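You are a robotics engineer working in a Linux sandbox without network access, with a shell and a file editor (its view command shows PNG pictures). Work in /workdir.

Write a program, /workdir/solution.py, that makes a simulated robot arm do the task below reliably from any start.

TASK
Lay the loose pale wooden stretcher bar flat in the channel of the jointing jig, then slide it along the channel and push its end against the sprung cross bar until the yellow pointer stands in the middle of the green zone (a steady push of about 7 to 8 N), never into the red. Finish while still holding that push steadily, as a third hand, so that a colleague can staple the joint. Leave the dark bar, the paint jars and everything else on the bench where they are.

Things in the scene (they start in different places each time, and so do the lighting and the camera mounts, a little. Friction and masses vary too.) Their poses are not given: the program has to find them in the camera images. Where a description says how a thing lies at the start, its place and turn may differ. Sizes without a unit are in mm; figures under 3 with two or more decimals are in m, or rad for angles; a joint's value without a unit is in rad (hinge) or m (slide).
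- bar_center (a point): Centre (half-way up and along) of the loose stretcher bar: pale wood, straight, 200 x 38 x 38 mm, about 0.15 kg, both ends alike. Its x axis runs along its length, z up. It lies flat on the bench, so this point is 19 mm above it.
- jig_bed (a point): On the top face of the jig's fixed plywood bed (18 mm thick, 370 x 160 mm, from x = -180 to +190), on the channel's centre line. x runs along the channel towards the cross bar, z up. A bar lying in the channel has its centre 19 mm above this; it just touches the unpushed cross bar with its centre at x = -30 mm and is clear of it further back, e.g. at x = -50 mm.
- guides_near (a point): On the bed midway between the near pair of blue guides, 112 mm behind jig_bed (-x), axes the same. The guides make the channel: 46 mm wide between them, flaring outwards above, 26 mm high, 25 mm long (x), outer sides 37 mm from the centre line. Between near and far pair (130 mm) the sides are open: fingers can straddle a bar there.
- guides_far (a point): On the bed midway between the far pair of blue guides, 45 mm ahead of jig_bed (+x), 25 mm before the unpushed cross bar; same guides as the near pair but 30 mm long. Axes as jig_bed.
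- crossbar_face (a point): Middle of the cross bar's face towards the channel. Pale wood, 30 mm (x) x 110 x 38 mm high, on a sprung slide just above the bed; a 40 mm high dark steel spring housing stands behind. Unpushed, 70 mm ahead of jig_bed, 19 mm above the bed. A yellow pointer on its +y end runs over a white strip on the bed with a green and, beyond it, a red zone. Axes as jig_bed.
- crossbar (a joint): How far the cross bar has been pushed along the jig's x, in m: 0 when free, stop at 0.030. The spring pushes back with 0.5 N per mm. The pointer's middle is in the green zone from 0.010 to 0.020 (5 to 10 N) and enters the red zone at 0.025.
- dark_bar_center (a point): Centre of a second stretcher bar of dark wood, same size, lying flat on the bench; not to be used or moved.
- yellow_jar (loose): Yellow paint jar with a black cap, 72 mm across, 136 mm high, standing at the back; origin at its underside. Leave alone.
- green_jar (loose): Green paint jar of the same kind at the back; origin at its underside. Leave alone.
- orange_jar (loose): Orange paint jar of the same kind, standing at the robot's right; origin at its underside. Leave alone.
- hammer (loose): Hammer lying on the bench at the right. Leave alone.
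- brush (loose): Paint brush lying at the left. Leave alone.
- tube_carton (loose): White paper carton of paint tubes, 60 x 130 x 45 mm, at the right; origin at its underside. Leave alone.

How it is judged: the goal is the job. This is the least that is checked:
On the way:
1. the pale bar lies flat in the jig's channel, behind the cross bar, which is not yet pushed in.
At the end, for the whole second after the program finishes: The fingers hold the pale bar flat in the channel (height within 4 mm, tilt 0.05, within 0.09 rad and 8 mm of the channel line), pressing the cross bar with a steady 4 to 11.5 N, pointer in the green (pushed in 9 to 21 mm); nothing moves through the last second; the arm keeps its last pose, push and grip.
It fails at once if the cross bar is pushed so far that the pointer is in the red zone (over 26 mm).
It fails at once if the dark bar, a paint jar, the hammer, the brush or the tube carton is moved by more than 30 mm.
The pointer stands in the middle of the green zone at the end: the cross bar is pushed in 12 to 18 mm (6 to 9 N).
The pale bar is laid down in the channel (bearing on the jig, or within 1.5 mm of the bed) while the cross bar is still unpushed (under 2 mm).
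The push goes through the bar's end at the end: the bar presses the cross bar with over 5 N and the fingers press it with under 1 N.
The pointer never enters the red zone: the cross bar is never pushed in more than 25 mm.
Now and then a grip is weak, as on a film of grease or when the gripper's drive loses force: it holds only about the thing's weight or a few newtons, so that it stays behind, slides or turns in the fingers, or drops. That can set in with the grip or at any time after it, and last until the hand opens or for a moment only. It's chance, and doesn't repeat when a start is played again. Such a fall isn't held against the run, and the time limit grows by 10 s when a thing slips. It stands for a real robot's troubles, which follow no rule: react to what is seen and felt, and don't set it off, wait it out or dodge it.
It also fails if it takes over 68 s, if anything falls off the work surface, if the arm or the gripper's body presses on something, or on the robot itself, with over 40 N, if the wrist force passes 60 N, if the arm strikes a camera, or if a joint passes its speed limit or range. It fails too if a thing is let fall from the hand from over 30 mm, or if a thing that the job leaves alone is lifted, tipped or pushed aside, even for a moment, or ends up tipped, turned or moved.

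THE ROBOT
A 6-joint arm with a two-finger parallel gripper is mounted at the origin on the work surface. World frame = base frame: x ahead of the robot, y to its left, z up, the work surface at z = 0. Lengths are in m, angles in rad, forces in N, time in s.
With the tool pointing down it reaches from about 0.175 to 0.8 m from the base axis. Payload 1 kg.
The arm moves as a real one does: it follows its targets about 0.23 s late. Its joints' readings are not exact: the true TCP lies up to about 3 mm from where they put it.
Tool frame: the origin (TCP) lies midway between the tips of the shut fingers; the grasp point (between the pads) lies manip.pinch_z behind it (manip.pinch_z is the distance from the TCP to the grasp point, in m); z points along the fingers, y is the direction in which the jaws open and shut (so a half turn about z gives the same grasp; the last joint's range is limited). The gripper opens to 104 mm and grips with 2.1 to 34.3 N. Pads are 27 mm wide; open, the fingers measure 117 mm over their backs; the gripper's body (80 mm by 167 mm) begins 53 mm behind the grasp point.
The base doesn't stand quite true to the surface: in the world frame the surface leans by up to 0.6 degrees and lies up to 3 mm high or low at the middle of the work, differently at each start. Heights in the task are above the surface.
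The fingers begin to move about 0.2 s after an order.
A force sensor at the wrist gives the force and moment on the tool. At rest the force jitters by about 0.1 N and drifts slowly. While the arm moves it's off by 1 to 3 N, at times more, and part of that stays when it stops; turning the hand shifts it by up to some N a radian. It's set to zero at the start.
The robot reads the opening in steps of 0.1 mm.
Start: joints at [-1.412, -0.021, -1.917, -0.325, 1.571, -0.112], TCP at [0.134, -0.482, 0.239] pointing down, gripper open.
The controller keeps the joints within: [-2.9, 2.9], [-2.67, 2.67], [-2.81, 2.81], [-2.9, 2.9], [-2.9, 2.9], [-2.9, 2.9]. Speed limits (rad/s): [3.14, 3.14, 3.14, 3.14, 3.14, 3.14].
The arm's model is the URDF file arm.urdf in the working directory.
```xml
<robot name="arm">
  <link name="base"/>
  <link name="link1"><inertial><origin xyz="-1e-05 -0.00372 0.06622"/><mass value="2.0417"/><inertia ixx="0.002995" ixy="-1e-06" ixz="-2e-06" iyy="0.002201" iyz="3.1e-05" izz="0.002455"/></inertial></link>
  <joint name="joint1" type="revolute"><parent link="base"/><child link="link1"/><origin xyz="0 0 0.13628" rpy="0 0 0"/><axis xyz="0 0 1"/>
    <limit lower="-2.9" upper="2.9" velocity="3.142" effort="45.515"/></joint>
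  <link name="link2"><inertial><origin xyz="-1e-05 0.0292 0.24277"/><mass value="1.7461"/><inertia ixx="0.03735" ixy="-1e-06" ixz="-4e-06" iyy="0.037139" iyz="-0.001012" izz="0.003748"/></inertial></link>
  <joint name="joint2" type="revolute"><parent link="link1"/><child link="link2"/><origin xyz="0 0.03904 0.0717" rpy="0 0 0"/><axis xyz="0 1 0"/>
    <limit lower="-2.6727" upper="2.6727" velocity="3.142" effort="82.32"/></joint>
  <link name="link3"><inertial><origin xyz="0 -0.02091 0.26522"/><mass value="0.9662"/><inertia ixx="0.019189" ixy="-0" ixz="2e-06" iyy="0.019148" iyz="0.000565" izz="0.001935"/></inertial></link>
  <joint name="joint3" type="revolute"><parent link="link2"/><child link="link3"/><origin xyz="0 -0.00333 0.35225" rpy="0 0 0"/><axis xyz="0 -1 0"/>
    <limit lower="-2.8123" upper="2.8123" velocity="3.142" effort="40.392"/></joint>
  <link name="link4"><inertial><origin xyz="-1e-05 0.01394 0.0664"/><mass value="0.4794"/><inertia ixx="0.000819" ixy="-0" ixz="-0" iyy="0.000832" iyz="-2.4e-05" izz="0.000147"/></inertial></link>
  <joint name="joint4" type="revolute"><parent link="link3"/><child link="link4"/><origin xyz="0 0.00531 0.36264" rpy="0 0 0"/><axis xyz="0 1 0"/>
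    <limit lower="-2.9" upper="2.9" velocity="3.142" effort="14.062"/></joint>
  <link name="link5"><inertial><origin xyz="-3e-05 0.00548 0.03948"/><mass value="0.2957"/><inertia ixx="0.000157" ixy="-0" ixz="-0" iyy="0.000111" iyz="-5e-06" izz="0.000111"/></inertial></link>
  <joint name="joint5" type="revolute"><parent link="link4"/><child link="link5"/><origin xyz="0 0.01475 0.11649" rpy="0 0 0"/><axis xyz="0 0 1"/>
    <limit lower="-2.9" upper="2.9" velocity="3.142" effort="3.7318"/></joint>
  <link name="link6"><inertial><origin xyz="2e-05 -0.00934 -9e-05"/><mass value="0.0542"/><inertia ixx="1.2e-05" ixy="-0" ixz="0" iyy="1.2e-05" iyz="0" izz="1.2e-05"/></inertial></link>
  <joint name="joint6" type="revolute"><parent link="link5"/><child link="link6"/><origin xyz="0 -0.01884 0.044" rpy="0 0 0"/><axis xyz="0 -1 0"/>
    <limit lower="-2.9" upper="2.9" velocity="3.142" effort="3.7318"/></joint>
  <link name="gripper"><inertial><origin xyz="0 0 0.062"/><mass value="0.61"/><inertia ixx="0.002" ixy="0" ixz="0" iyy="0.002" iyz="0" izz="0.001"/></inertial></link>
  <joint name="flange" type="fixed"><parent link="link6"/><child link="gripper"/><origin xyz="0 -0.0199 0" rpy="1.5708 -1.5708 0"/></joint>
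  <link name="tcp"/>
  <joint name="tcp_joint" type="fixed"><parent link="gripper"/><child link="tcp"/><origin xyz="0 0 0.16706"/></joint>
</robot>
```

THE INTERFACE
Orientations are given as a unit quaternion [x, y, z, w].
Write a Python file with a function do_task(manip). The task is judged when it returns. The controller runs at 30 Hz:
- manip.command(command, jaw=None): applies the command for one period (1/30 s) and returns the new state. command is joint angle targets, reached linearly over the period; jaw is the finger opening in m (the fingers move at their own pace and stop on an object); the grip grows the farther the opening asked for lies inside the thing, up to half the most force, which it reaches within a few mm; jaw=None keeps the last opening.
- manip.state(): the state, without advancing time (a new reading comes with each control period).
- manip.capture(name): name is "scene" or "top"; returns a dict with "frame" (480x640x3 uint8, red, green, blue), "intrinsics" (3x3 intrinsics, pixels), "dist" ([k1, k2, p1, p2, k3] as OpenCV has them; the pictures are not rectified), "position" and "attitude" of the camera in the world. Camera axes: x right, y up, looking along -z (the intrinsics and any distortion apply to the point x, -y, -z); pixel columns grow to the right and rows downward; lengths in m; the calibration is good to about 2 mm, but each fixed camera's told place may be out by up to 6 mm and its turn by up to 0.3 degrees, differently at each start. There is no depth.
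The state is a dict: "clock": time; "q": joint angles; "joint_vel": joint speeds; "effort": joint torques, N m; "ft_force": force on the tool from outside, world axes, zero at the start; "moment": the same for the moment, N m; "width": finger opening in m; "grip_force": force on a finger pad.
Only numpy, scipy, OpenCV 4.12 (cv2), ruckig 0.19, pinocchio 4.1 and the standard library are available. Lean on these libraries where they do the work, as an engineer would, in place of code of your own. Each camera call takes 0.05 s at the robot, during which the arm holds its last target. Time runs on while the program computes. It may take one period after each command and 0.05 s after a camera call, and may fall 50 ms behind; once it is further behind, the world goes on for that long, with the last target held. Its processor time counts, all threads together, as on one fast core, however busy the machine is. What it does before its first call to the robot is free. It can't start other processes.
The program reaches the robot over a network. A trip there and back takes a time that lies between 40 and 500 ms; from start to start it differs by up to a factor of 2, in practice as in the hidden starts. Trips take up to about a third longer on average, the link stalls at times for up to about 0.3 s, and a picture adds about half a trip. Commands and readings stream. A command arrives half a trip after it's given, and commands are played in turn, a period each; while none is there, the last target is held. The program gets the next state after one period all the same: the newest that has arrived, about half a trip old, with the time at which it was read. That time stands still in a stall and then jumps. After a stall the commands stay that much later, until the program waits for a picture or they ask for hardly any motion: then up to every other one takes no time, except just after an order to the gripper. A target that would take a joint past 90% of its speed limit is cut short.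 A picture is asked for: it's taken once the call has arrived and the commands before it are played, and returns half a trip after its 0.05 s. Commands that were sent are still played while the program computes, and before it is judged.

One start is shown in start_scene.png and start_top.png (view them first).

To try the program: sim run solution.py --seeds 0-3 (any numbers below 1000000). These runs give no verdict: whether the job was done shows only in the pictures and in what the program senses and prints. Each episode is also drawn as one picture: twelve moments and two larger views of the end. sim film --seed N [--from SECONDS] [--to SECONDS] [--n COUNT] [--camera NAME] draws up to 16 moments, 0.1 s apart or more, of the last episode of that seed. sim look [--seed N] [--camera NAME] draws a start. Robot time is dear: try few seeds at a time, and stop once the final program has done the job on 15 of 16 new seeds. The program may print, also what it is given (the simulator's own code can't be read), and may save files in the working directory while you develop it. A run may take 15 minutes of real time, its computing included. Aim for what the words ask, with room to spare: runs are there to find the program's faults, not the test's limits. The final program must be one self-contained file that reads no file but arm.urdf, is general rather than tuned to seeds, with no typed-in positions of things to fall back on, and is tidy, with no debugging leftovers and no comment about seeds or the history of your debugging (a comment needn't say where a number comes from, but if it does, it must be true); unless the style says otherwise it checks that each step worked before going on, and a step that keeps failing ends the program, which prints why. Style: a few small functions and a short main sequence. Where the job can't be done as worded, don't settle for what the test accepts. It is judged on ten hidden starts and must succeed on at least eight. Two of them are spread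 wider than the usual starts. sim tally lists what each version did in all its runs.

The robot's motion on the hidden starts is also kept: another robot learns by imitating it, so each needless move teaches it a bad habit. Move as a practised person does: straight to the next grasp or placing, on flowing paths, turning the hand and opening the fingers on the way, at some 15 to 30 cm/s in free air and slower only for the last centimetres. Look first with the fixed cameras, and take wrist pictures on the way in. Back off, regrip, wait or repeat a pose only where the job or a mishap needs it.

View /workdir/start_scene.png

View /workdir/start_top.png

```bash
cd /workdir; ls -la; sim --help; sim run --help; sim look --help; sim film --help; nproc
```

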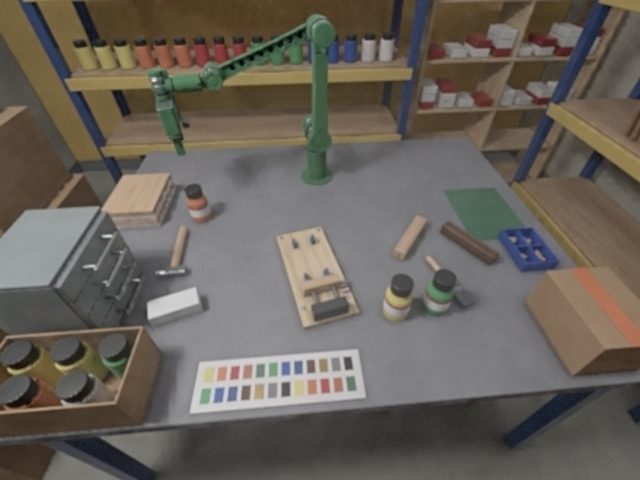

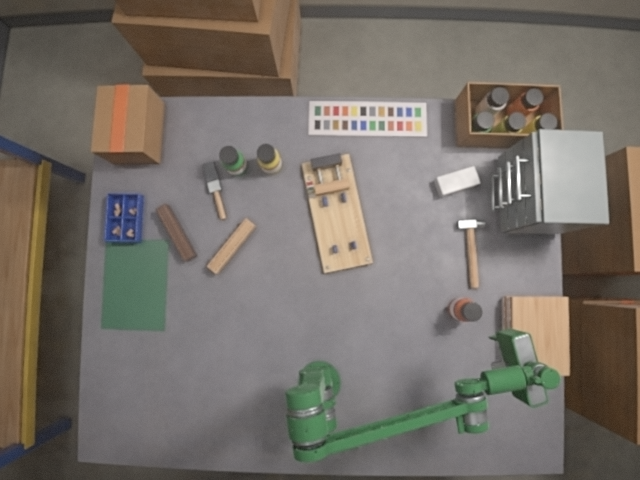

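```text
total 776
drwxr-xr-x  3 agent agent   4096 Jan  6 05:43 .
drwxr-xr-x 23 root  root    4096 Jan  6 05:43 ..
-rw-r--r--  1 agent agent   3043 Jan  1  1970 arm.urdf
drwxr-xr-x  2 agent agent   4096 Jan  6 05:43 pics
-rw-r--r--  1 agent agent 403672 Jan  1  1970 start_scene.png
-rw-r--r--  1 agent agent 369670 Jan  1  1970 start_top.png
usage: sim [-h] {run,look,film,tally} ...

positional arguments:
  {run,look,film,tally}

options:
  -h, --help            show this help message and exit
usage: sim run [-h] [--seeds SEEDS] [--film] program

positional arguments:
  program

options:
  -h, --help     show this help message and exit
  --seeds SEEDS
  --film
usage: sim look [-h] [--seed SEED] [--camera CAMERA]

options:
  -h, --help       show this help message and exit
  --seed SEED
  --camera CAMERA
usage: sim film [-h] [--seed SEED] [--from START] [--to STOP] [--n N]
                [--camera CAMERA]

options:
  -h, --help       show this help message and exit
  --seed SEED
  --from START
  --to STOP
  --n N
  --camera CAMERA
4
```

```bash
cd /workdir; for s in 0 1 2 3 4 5; do sim look --seed $s; done; ls pics; python3 -c "import cv2,scipy,matplotlib;print(scipy.__version__)"; cat arm.urdf | head -5; sim tally
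```

```text
picture: /workdir/pics/look_1.png
picture: /workdir/pics/look_2.png
picture: /workdir/pics/look_3.png
picture: /workdir/pics/look_4.png
picture: /workdir/pics/look_5.png
picture: /workdir/pics/look_6.png
look_1.png
look_2.png
look_3.png
look_4.png
look_5.png
look_6.png
<robot name="arm">
  <link name="base"/>
  <link name="link1"><inertial><origin xyz="-1e-05 -0.00372 0.06622"/><mass value="2.0417"/><inertia ixx="0.002995" ixy="-1e-06" ixz="-2e-06" iyy="0.002201" iyz="3.1e-05" izz="0.002455"/></inertial></link>
  <joint name="joint1" type="revolute"><parent link="base"/><child link="link1"/><origin xyz="0 0 0.13628" rpy="0 0 0"/><axis xyz="0 0 1"/>
    <limit lower="-2.9" upper="2.9" velocity="3.142" effort="45.515"/></joint>
no runs yet
Traceback (most recent call last):
  File "<string>", line 1, in <module>
    import cv2,scipy,matplotlib;print(scipy.__version__)
    ^^^^^^^^^^^^^^^^^^^^^^^^^^^
ModuleNotFoundError: No module named 'matplotlib'
```

```bash
cd /workdir; python3 -c "
import cv2,numpy as np
ims=[cv2.imread(f'pics/look_{i}.png') for i in range(1,7)]
print(ims[0].shape)
cv2.imwrite('m.png',np.vstack([np.hstack(ims[i:i+2]) for i in (0,2,4)]))
"
```

View /workdir/m.png

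```text
(480, 640, 3)
```

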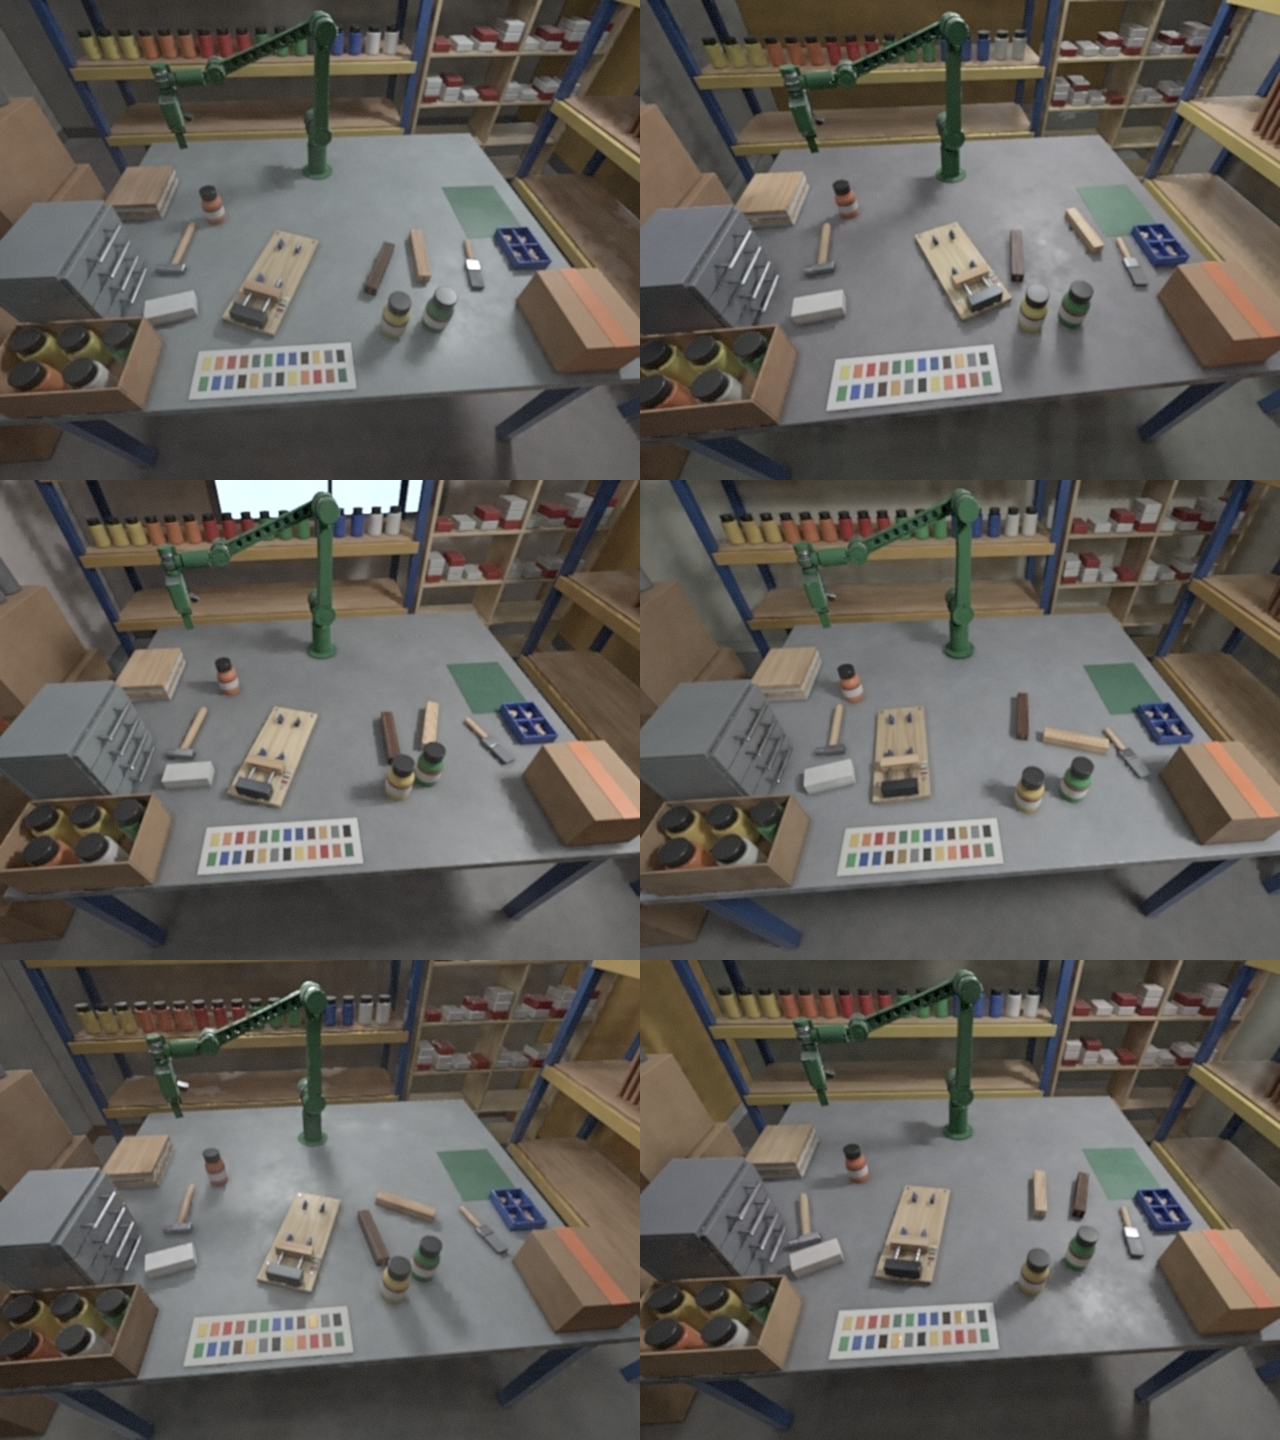

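```bash
cd /workdir; mkdir -p data; cat > grab.py <<'E'
import pickle, time, numpy as np, os
def do_task(manip):
    s=manip.state()
    d={n:manip.capture(n) for n in ("top","scene")}
    d['state']=s
    k=len(os.listdir('data'))
    pickle.dump(d,open(f'data/g_{k}_{time.time_ns()}.pkl','wb'))
    print(k,manip.pinch_z,s,manip.state()['clock'],[a for a in dir(manip) if a[0]!='_'])
    for n in ("top","scene"): print({k:v for k,v in d[n].items() if k!='frame'})
E
time sim run grab.py --seeds 0-5; ls data; for s in 6 7 8 9 10 11; do sim look --seed $s --camera top; done
```

```text
seed 0: ran (1.58 s)
  peaks (forces smoothed over 0.04 s; joint_speed as a share of its limit): {'wrist_N': 0.01, 'joint_speed': 0.0}
  printed:
    3 0.0115 {'clock': 0.0, 'q': array([-1.41134148, -0.02056953, -1.92025057, -0.32021013,  1.57049267,
           -0.11188596]), 'joint_vel': array([ 0.00071701, -0.00075744, -0.00206826, -0.00071571, -0.00108908,
           -0.00036514]), 'effort': array([ 1.71954542e-02, -1.03813178e+01,  9.12092122e+00, -1.85256421e+00,
           -7.67648756e-03,  1.60769404e-02]), 'ft_force': array([0., 0., 0.]), 'moment': array([-4.05021894e-05, -5.69878744e-04,  3.44725579e-04]), 'grip_force': 0.0, 'width': 0.103694} 0.25 ['Unreachable', 'capture', 'command', 'pinch_z', 'state']
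    {'intrinsics': array([[403.36869734,   0.        , 317.01999968],
           [  0.        , 403.36869734, 239.51571116],
           [  0.        ,   0.        ,   1.        ]]), 'dist': array([-0.07254497,  0.        ,  0.        ,  0.        ,  0.        ]), 'position': array([ 0.3281567 , -0.01581032,  1.30075639]), 'attitude': array([-0.04364794,  0.04118221,  0.70849958, -0.70315519])}
    {'intrinsics': array([[325.78084274,   0.        , 324.35195229],
           [  0.        , 325.78084274, 240.11021053],
           [  0.        ,   0.        ,   1.        ]]), 'dist': array([-0.00361821,  0.        ,  0.        ,  0.        ,  0.        ]), 'position': array([ 1.21848149, -0.05544128,  0.82570866]), 'attitude': array([0.27899667, 0.25382198, 0.63424035, 0.67488846])}
seed 1: ran (1.59 s)
  peaks (forces smoothed over 0.04 s; joint_speed as a share of its limit): {'wrist_N': 0.02, 'joint_speed': 0.0}
  printed:
    0 0.0115 {'clock': 0.0, 'q': array([-1.41391437, -0.02055235, -1.92027594, -0.32023361,  1.56907866,
           -0.11199021]), 'joint_vel': array([-1.83201864e-04,  1.08474068e-05, -1.47544095e-03, -4.56878707e-04,
            1.28429390e-03,  1.31227181e-03]), 'effort': array([  0.12867145, -10.48447139,   9.12681165,  -1.84371917,
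             0.05921961,   0.03742835]), 'ft_force': array([0., 0., 0.]), 'moment': array([0.00660522, 0.00440323, 0.00248892]), 'grip_force': 0.0, 'width': 0.103694} 0.2583 ['Unreachable', 'capture', 'command', 'pinch_z', 'state']
    {'intrinsics': array([[403.36869734,   0.        , 317.01999968],
           [  0.        , 403.36869734, 239.51571116],
           [  0.        ,   0.        ,   1.        ]]), 'dist': array([-0.07254497,  0.        ,  0.        ,  0.        ,  0.        ]), 'position': array([0.32135837, 0.00272587, 1.3203338 ]), 'attitude': array([-0.04311996,  0.0418677 ,  0.71293673, -0.69864797])}
    {'intrinsics': array([[325.78084274,   0.        , 324.35195229],
           [  0.        , 325.78084274, 240.11021053],
           [  0.        ,   0.        ,   1.        ]]), 'dist': array([-0.00361821,  0.        ,  0.        ,  0.        ,  0.        ]), 'position': array([ 1.22759836, -0.07183051,  0.77874823]), 'attitude': array([0.29277736, 0.25975485, 0.61664861, 0.68304709])}
seed 2: ran (1.59 s)
  peaks (forces smoothed over 0.04 s; joint_speed as a share of its limit): {'wrist_N': 0.01, 'joint_speed': 0.0}
  printed:
    2 0.0115 {'clock': 0.0, 'q': array([-1.40968229, -0.02055244, -1.92026424, -0.32021101,  1.57154426,
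           -0.11179199]), 'joint_vel': array([-0.00069462, -0.00119687,  0.0002164 , -0.0004891 ,  0.0005755 ,
           -0.00151303]), 'effort': array([-3.51384141e-03, -1.04580487e+01,  9.12213476e+00, -1.85378142e+00,
           -8.00534644e-03, -2.88056602e-02]), 'ft_force': array([0., 0., 0.]), 'moment': array([-0.0001014 ,  0.00095959,  0.00072362]), 'grip_force': 0.0, 'width': 0.103694} 0.2583 ['Unreachable', 'capture', 'command', 'pinch_z', 'state']
    {'intrinsics': array([[403.36869734,   0.        , 317.01999968],
           [  0.        , 403.36869734, 239.51571116],
           [  0.        ,   0.        ,   1.        ]]), 'dist': array([-0.07254497,  0.        ,  0.        ,  0.        ,  0.        ]), 'position': array([0.31952578, 0.00977086, 1.32373153]), 'attitude': array([ 0.03882278, -0.05052652, -0.70014352,  0.71115322])}
    {'intrinsics': array([[325.78084274,   0.        , 324.35195229],
           [  0.        , 325.78084274, 240.11021053],
           [  0.        ,   0.        ,   1.        ]]), 'dist': array([-0.00361821,  0.        ,  0.        ,  0.        ,  0.        ]), 'position': array([ 1.23621669, -0.05030349,  0.80964776]), 'attitude': array([0.27372388, 0.26276507, 0.63276864, 0.67500637])}
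seed 3: ran (1.6 s)
  peaks (forces smoothed over 0.04 s; joint_speed as a share of its limit): {'wrist_N': 0.01, 'joint_speed': 0.0}
  printed:
    1 0.0115 {'clock': 0.0, 'q': array([-1.40965723, -0.02055586, -1.92027782, -0.32017654,  1.57258176,
           -0.11180543]), 'joint_vel': array([-0.00060687,  0.00038612, -0.00040607,  0.00035441,  0.00022482,
           -0.00090639]), 'effort': array([-1.15000337e-01, -1.05716513e+01,  9.09522812e+00, -1.80722342e+00,
           -1.25737216e-02, -5.76193276e-03]), 'ft_force': array([0., 0., 0.]), 'moment': array([-0.00519992,  0.00081445,  0.00396403]), 'grip_force': 0.0, 'width': 0.103694} 0.2667 ['Unreachable', 'capture', 'command', 'pinch_z', 'state']
    {'intrinsics': array([[403.36869734,   0.        , 317.01999968],
           [  0.        , 403.36869734, 239.51571116],
           [  0.        ,   0.        ,   1.        ]]), 'dist': array([-0.07254497,  0.        ,  0.        ,  0.        ,  0.        ]), 'position': array([ 0.32174828, -0.00165061,  1.32163204]), 'attitude': array([ 0.04148821, -0.03401133, -0.69795407,  0.7141303 ])}
    {'intrinsics': array([[325.78084274,   0.        , 324.35195229],
           [  0.        , 325.78084274, 240.11021053],
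           [  0.        ,   0.        ,   1.        ]]), 'dist': array([-0.00361821,  0.        ,  0.        ,  0.        ,  0.        ]), 'position': array([ 1.22879917, -0.06246778,  0.81554099]), 'attitude': array([0.27365687, 0.25619157, 0.63145677, 0.67877842])}
seed 4: ran (1.56 s)
  peaks (forces smoothed over 0.04 s; joint_speed as a share of its limit): {'wrist_N': 0.01, 'joint_speed': 0.0}
  printed:
    5 0.0115 {'clock': 0.0, 'q': array([-1.41389386, -0.02055168, -1.92026773, -0.32020633,  1.56911126,
           -0.1119795 ]), 'joint_vel': array([-7.10218440e-05,  2.81105887e-06, -9.69862149e-04, -9.09905962e-04,
           -6.86607406e-04,  4.93751467e-04]), 'effort': array([  0.08919067, -10.56497443,   9.09117749,  -1.83392931,
            -0.01979212,  -0.02175647]), 'ft_force': array([0., 0., 0.]), 'moment': array([ 0.00092243, -0.00172524,  0.00807329]), 'grip_force': 0.0, 'width': 0.103694} 0.2333 ['Unreachable', 'capture', 'command', 'pinch_z', 'state']
    {'intrinsics': array([[403.36869734,   0.        , 317.01999968],
           [  0.        , 403.36869734, 239.51571116],
           [  0.        ,   0.        ,   1.        ]]), 'dist': array([-0.07254497,  0.        ,  0.        ,  0.        ,  0.        ]), 'position': array([ 0.31926699, -0.00876328,  1.32648906]), 'attitude': array([ 0.04839007, -0.0400023 , -0.70175128,  0.70965017])}
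    {'intrinsics': array([[325.78084274,   0.        , 324.35195229],
           [  0.        , 325.78084274, 240.11021053],
           [  0.        ,   0.        ,   1.        ]]), 'dist': array([-0.00361821,  0.        ,  0.        ,  0.        ,  0.        ]), 'position': array([ 1.23919725, -0.03361613,  0.8086889 ]), 'attitude': array([0.28591822, 0.27084404, 0.62360641, 0.67528462])}
seed 5: ran (1.56 s)
  peaks (forces smoothed over 0.04 s; joint_speed as a share of its limit): {'wrist_N': 0.01, 'joint_speed': 0.0}
  printed:
    4 0.0115 {'clock': 0.0, 'q': array([-1.40970018, -0.0205712 , -1.9202753 , -0.32023928,  1.57065321,
           -0.11186829]), 'joint_vel': array([ 5.17893318e-04,  1.36880671e-03, -5.79265243e-04, -1.87107513e-03,
            8.01314206e-04, -7.76542808e-05]), 'effort': array([ 4.07999535e-03, -1.05434462e+01,  9.07888899e+00, -1.82067752e+00,
           -5.08121045e-02,  1.86847114e-02]), 'ft_force': array([0., 0., 0.]), 'moment': array([-0.00776966, -0.00273268, -0.00066286]), 'grip_force': 0.0, 'width': 0.103694} 0.2333 ['Unreachable', 'capture', 'command', 'pinch_z', 'state']
    {'intrinsics': array([[403.36869734,   0.        , 317.01999968],
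           [  0.        , 403.36869734, 239.51571116],
           [  0.        ,   0.        ,   1.        ]]), 'dist': array([-0.07254497,  0.        ,  0.        ,  0.        ,  0.        ]), 'position': array([0.32062141, 0.00258999, 1.30947377]), 'attitude': array([-0.03822143,  0.04369211,  0.71145199, -0.70033291])}
    {'intrinsics': array([[325.78084274,   0.        , 324.35195229],
           [  0.        , 325.78084274, 240.11021053],
           [  0.        ,   0.        ,   1.        ]]), 'dist': array([-0.00361821,  0.        ,  0.        ,  0.        ,  0.        ]), 'position': array([ 1.22481512, -0.06999627,  0.80775009]), 'attitude': array([0.28477437, 0.25267107, 0.63612766, 0.67112032])}
6 run
g_0_1799214248807061277.pkl
g_1_1799214248825586060.pkl
g_2_1799214248825682100.pkl
g_3_1799214248858335244.pkl
g_4_1799214250432796780.pkl
g_5_1799214250516664220.pkl
picture: /workdir/pics/look_7.png
picture: /workdir/pics/look_8.png
picture: /workdir/pics/look_9.png
picture: /workdir/pics/look_10.png
picture: /workdir/pics/look_11.png
picture: /workdir/pics/look_12.png

real	0m4.002s
user	0m0.013s
sys	0m0.012s
```

```bash
cd /workdir; cd data; for p in 3:0 0:1 2:2 1:3 5:4 4:5; do mv g_${p%:*}_* s${p#*:}.pkl; done; cd ..; python3 -c "
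import cv2,numpy as np,pickle
ims=[cv2.imread(f'pics/look_{i}.png') for i in range(7,13)]
cv2.imwrite('m.png',np.vstack([np.hstack(ims[i:i+2]) for i in (0,2,4)]))
r=[]
for s in (0,3):
  d=pickle.load(open(f'data/s{s}.pkl','rb'))
  r.append(np.hstack([cv2.resize(d['top']['frame'][130:300,290:450,::-1],None,fx=5,fy=5,interpolation=cv2.INTER_CUBIC),cv2.resize(d['scene']['frame'][190:360,200:360,::-1],None,fx=5,fy=5,interpolation=cv2.INTER_CUBIC)]))
cv2.imwrite('z.png',np.vstack(r))
"
```

View /workdir/m.png

View /workdir/z.png

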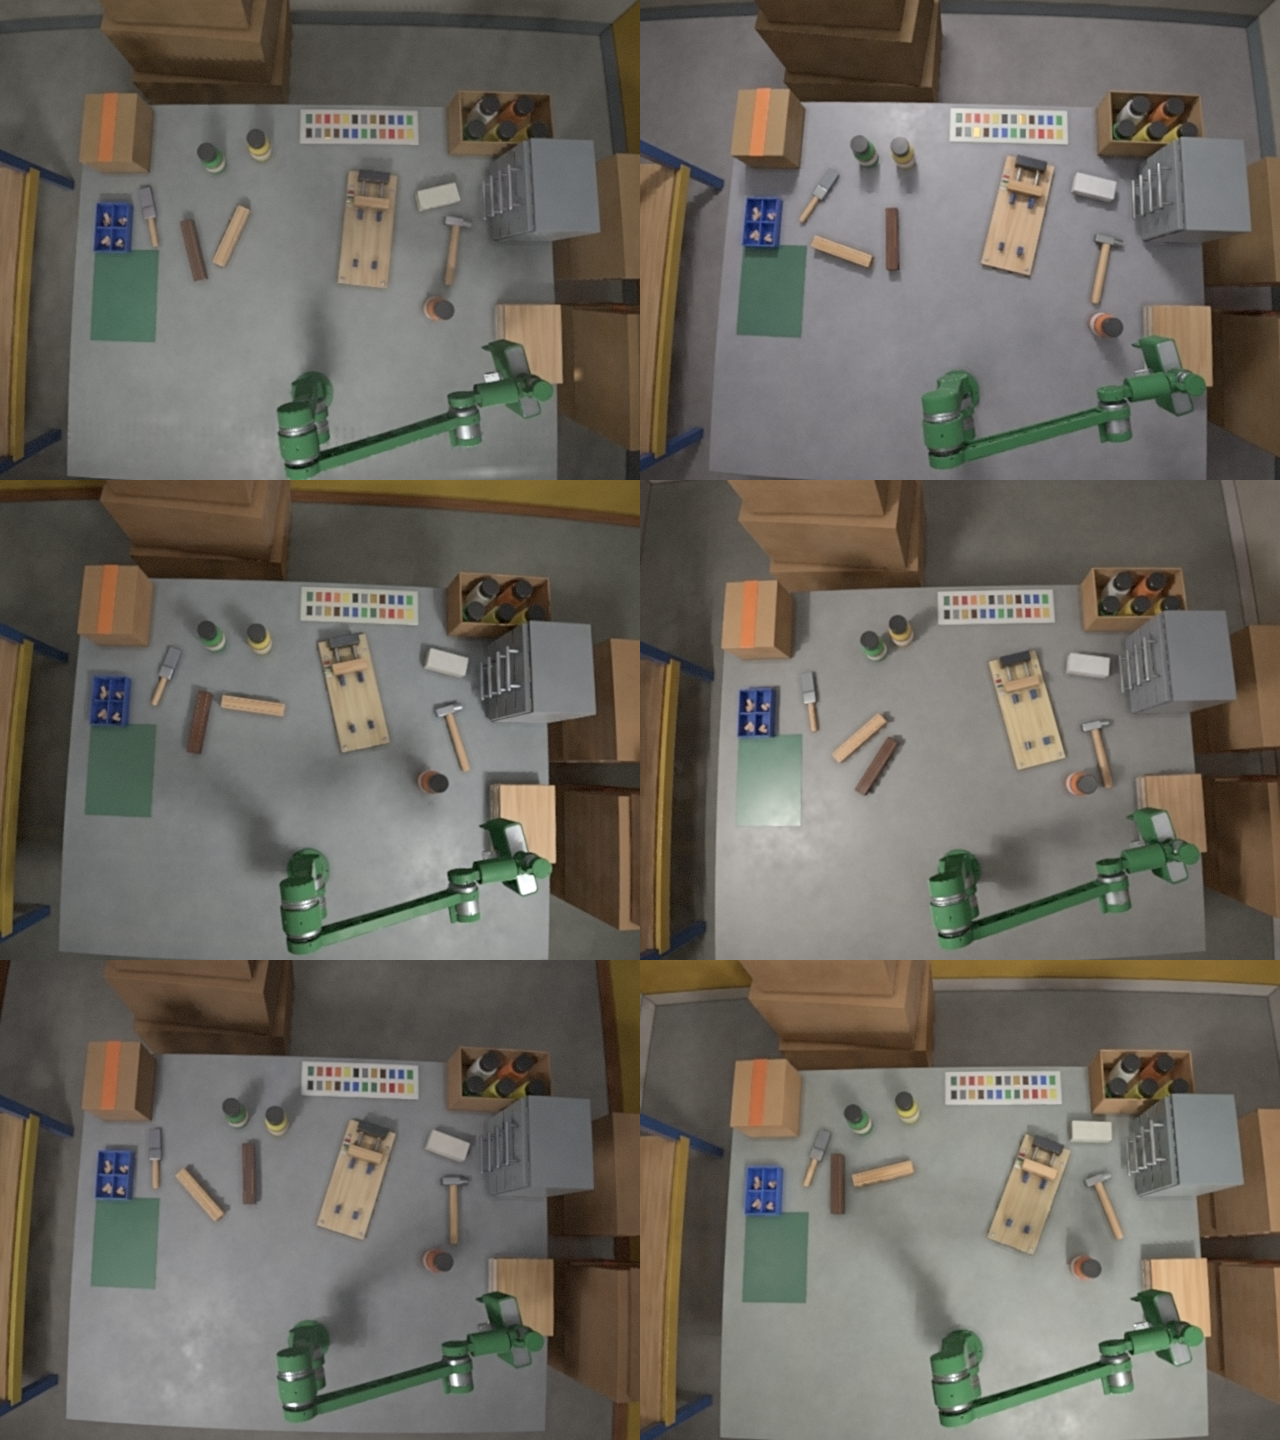

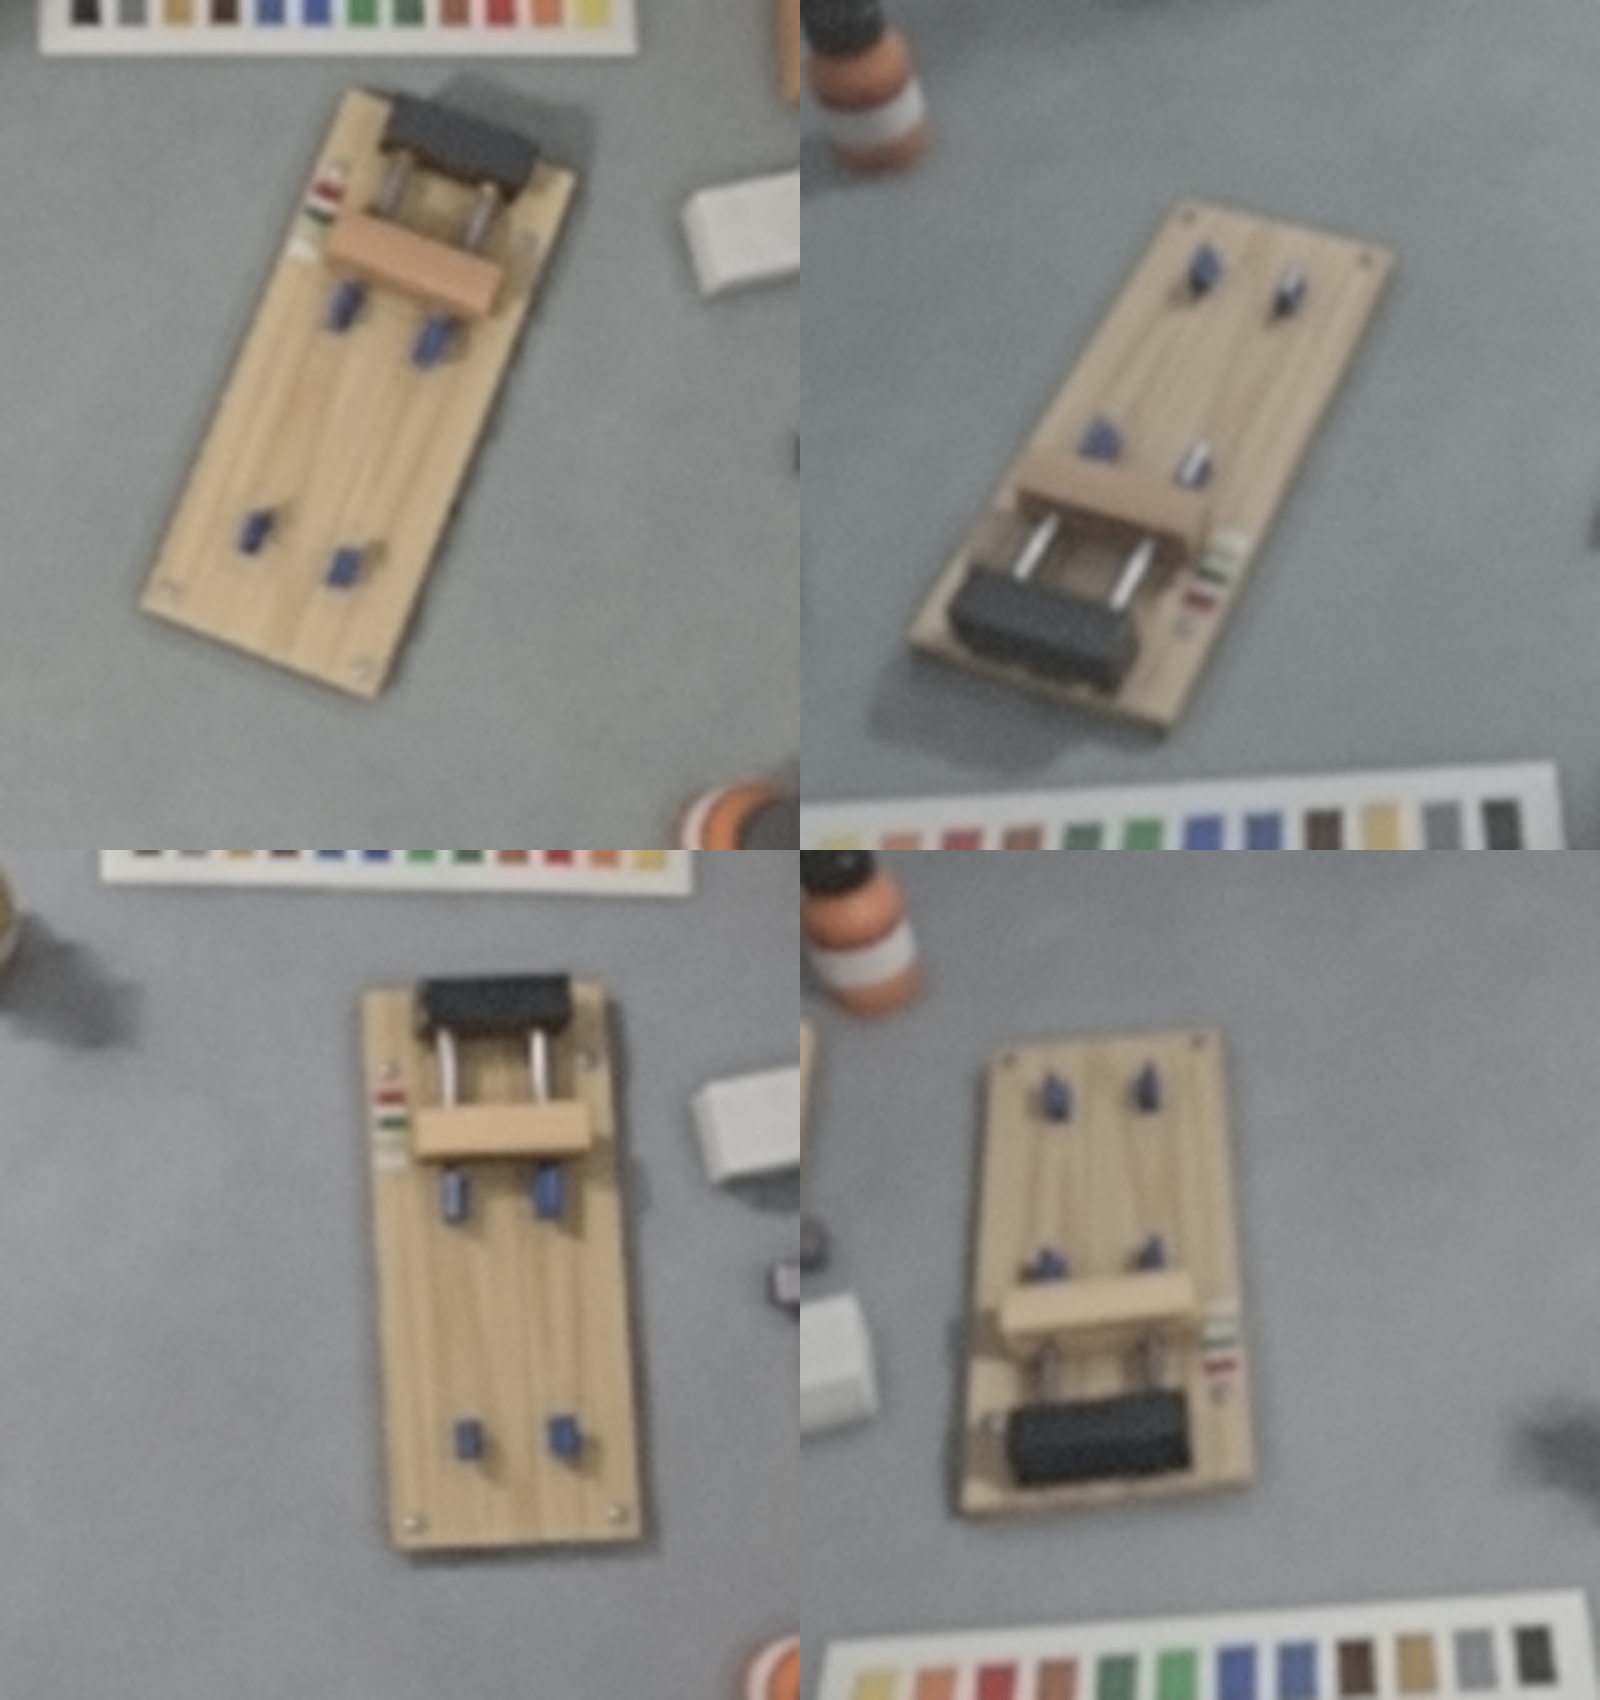

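```bash
cd /workdir; cat > grab.py <<'E'
import pickle, time, numpy as np, os
def do_task(manip):
    d={n:manip.capture(n) for n in ("top","scene")}
    k=f"{abs(d['top']['position'][0])*1e7:.0f}"
    pickle.dump(d,open(f'data/g_{k}.pkl','wb'))
    print('KEY',k,manip.state()['clock'])
E
sim run grab.py --seeds 6-29 > o.txt; awk '/^seed/{s=$2;sub(":","",s)} /KEY/{print "mv data/g_"$2".pkl data/s"s".pkl"; printf "%s ",$3 > "/dev/stderr"}' o.txt | sh; ls data | wc -l
cat > k.py <<'E'
import pinocchio as pin, numpy as np, pickle, cv2
from scipy.spatial.transform import Rotation as Ro
m=pin.buildModelFromUrdf('arm.urdf');d=m.createData()
q=np.array([-1.412, -0.021, -1.917, -0.325, 1.571, -0.112])
pin.framesForwardKinematics(m,d,q);print(d.oMf[m.getFrameId('tcp')]); print([o.translation for o in d.oMi])
def proj(c,P):
    R=Ro.from_quat(c['attitude']).as_matrix()*[1,-1,-1]
    p=(P-c['position'])@R; xy=p[...,:2]/p[...,2:]
    xy=xy*(1+c['dist'][0]*(xy**2).sum(-1,keepdims=True))
    K=c['intrinsics'];return xy*K[0,0]+K[:2,2]
X,Y=np.meshgrid(np.arange(.85,.15,-.004),np.arange(.7,-.5,-.004),indexing='ij')
ims=[]
for s in range(30):
    c=pickle.load(open(f'data/s{s}.pkl','rb'))['top']
    uv=proj(c,np.dstack([X,Y,X*0+.03])).astype('f4')
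    im=cv2.remap(c['frame'][...,::-1].copy(),uv,None,1);cv2.putText(im,str(s),(5,170),0,.6,(255,255,255));ims.append(im)
cv2.imwrite('m.png',np.vstack([np.hstack(ims[i:i+5]) for i in range(0,30,5)]))
E
python3 k.py
```

View /workdir/m.png

```text
30
  R =
    0.267495    -0.963559  0.000172443
   -0.963559    -0.267495    0.0002343
-0.000179634 -0.000228833           -1
  p =  0.133651 -0.481609  0.238456

[array([0., 0., 0.]), array([0.     , 0.     , 0.13628]), array([0.03854881, 0.00617339, 0.20798   ]), array([0.03409107, 0.01295046, 0.56015233]), array([ 0.09367279, -0.32551887,  0.4442882 ]), array([ 0.12665775, -0.43821082,  0.44426448]), array([ 0.13361864, -0.48165283,  0.42541552])]
0.3 0.225 0.2917 0.275 0.2667 0.25 0.25 0.2917 0.3 0.3083 0.325 0.2333 0.2417 0.3667 0.2583 0.325 0.2583 0.2333 0.2583 0.2333 0.225 0.3083 0.2583 0.25
```

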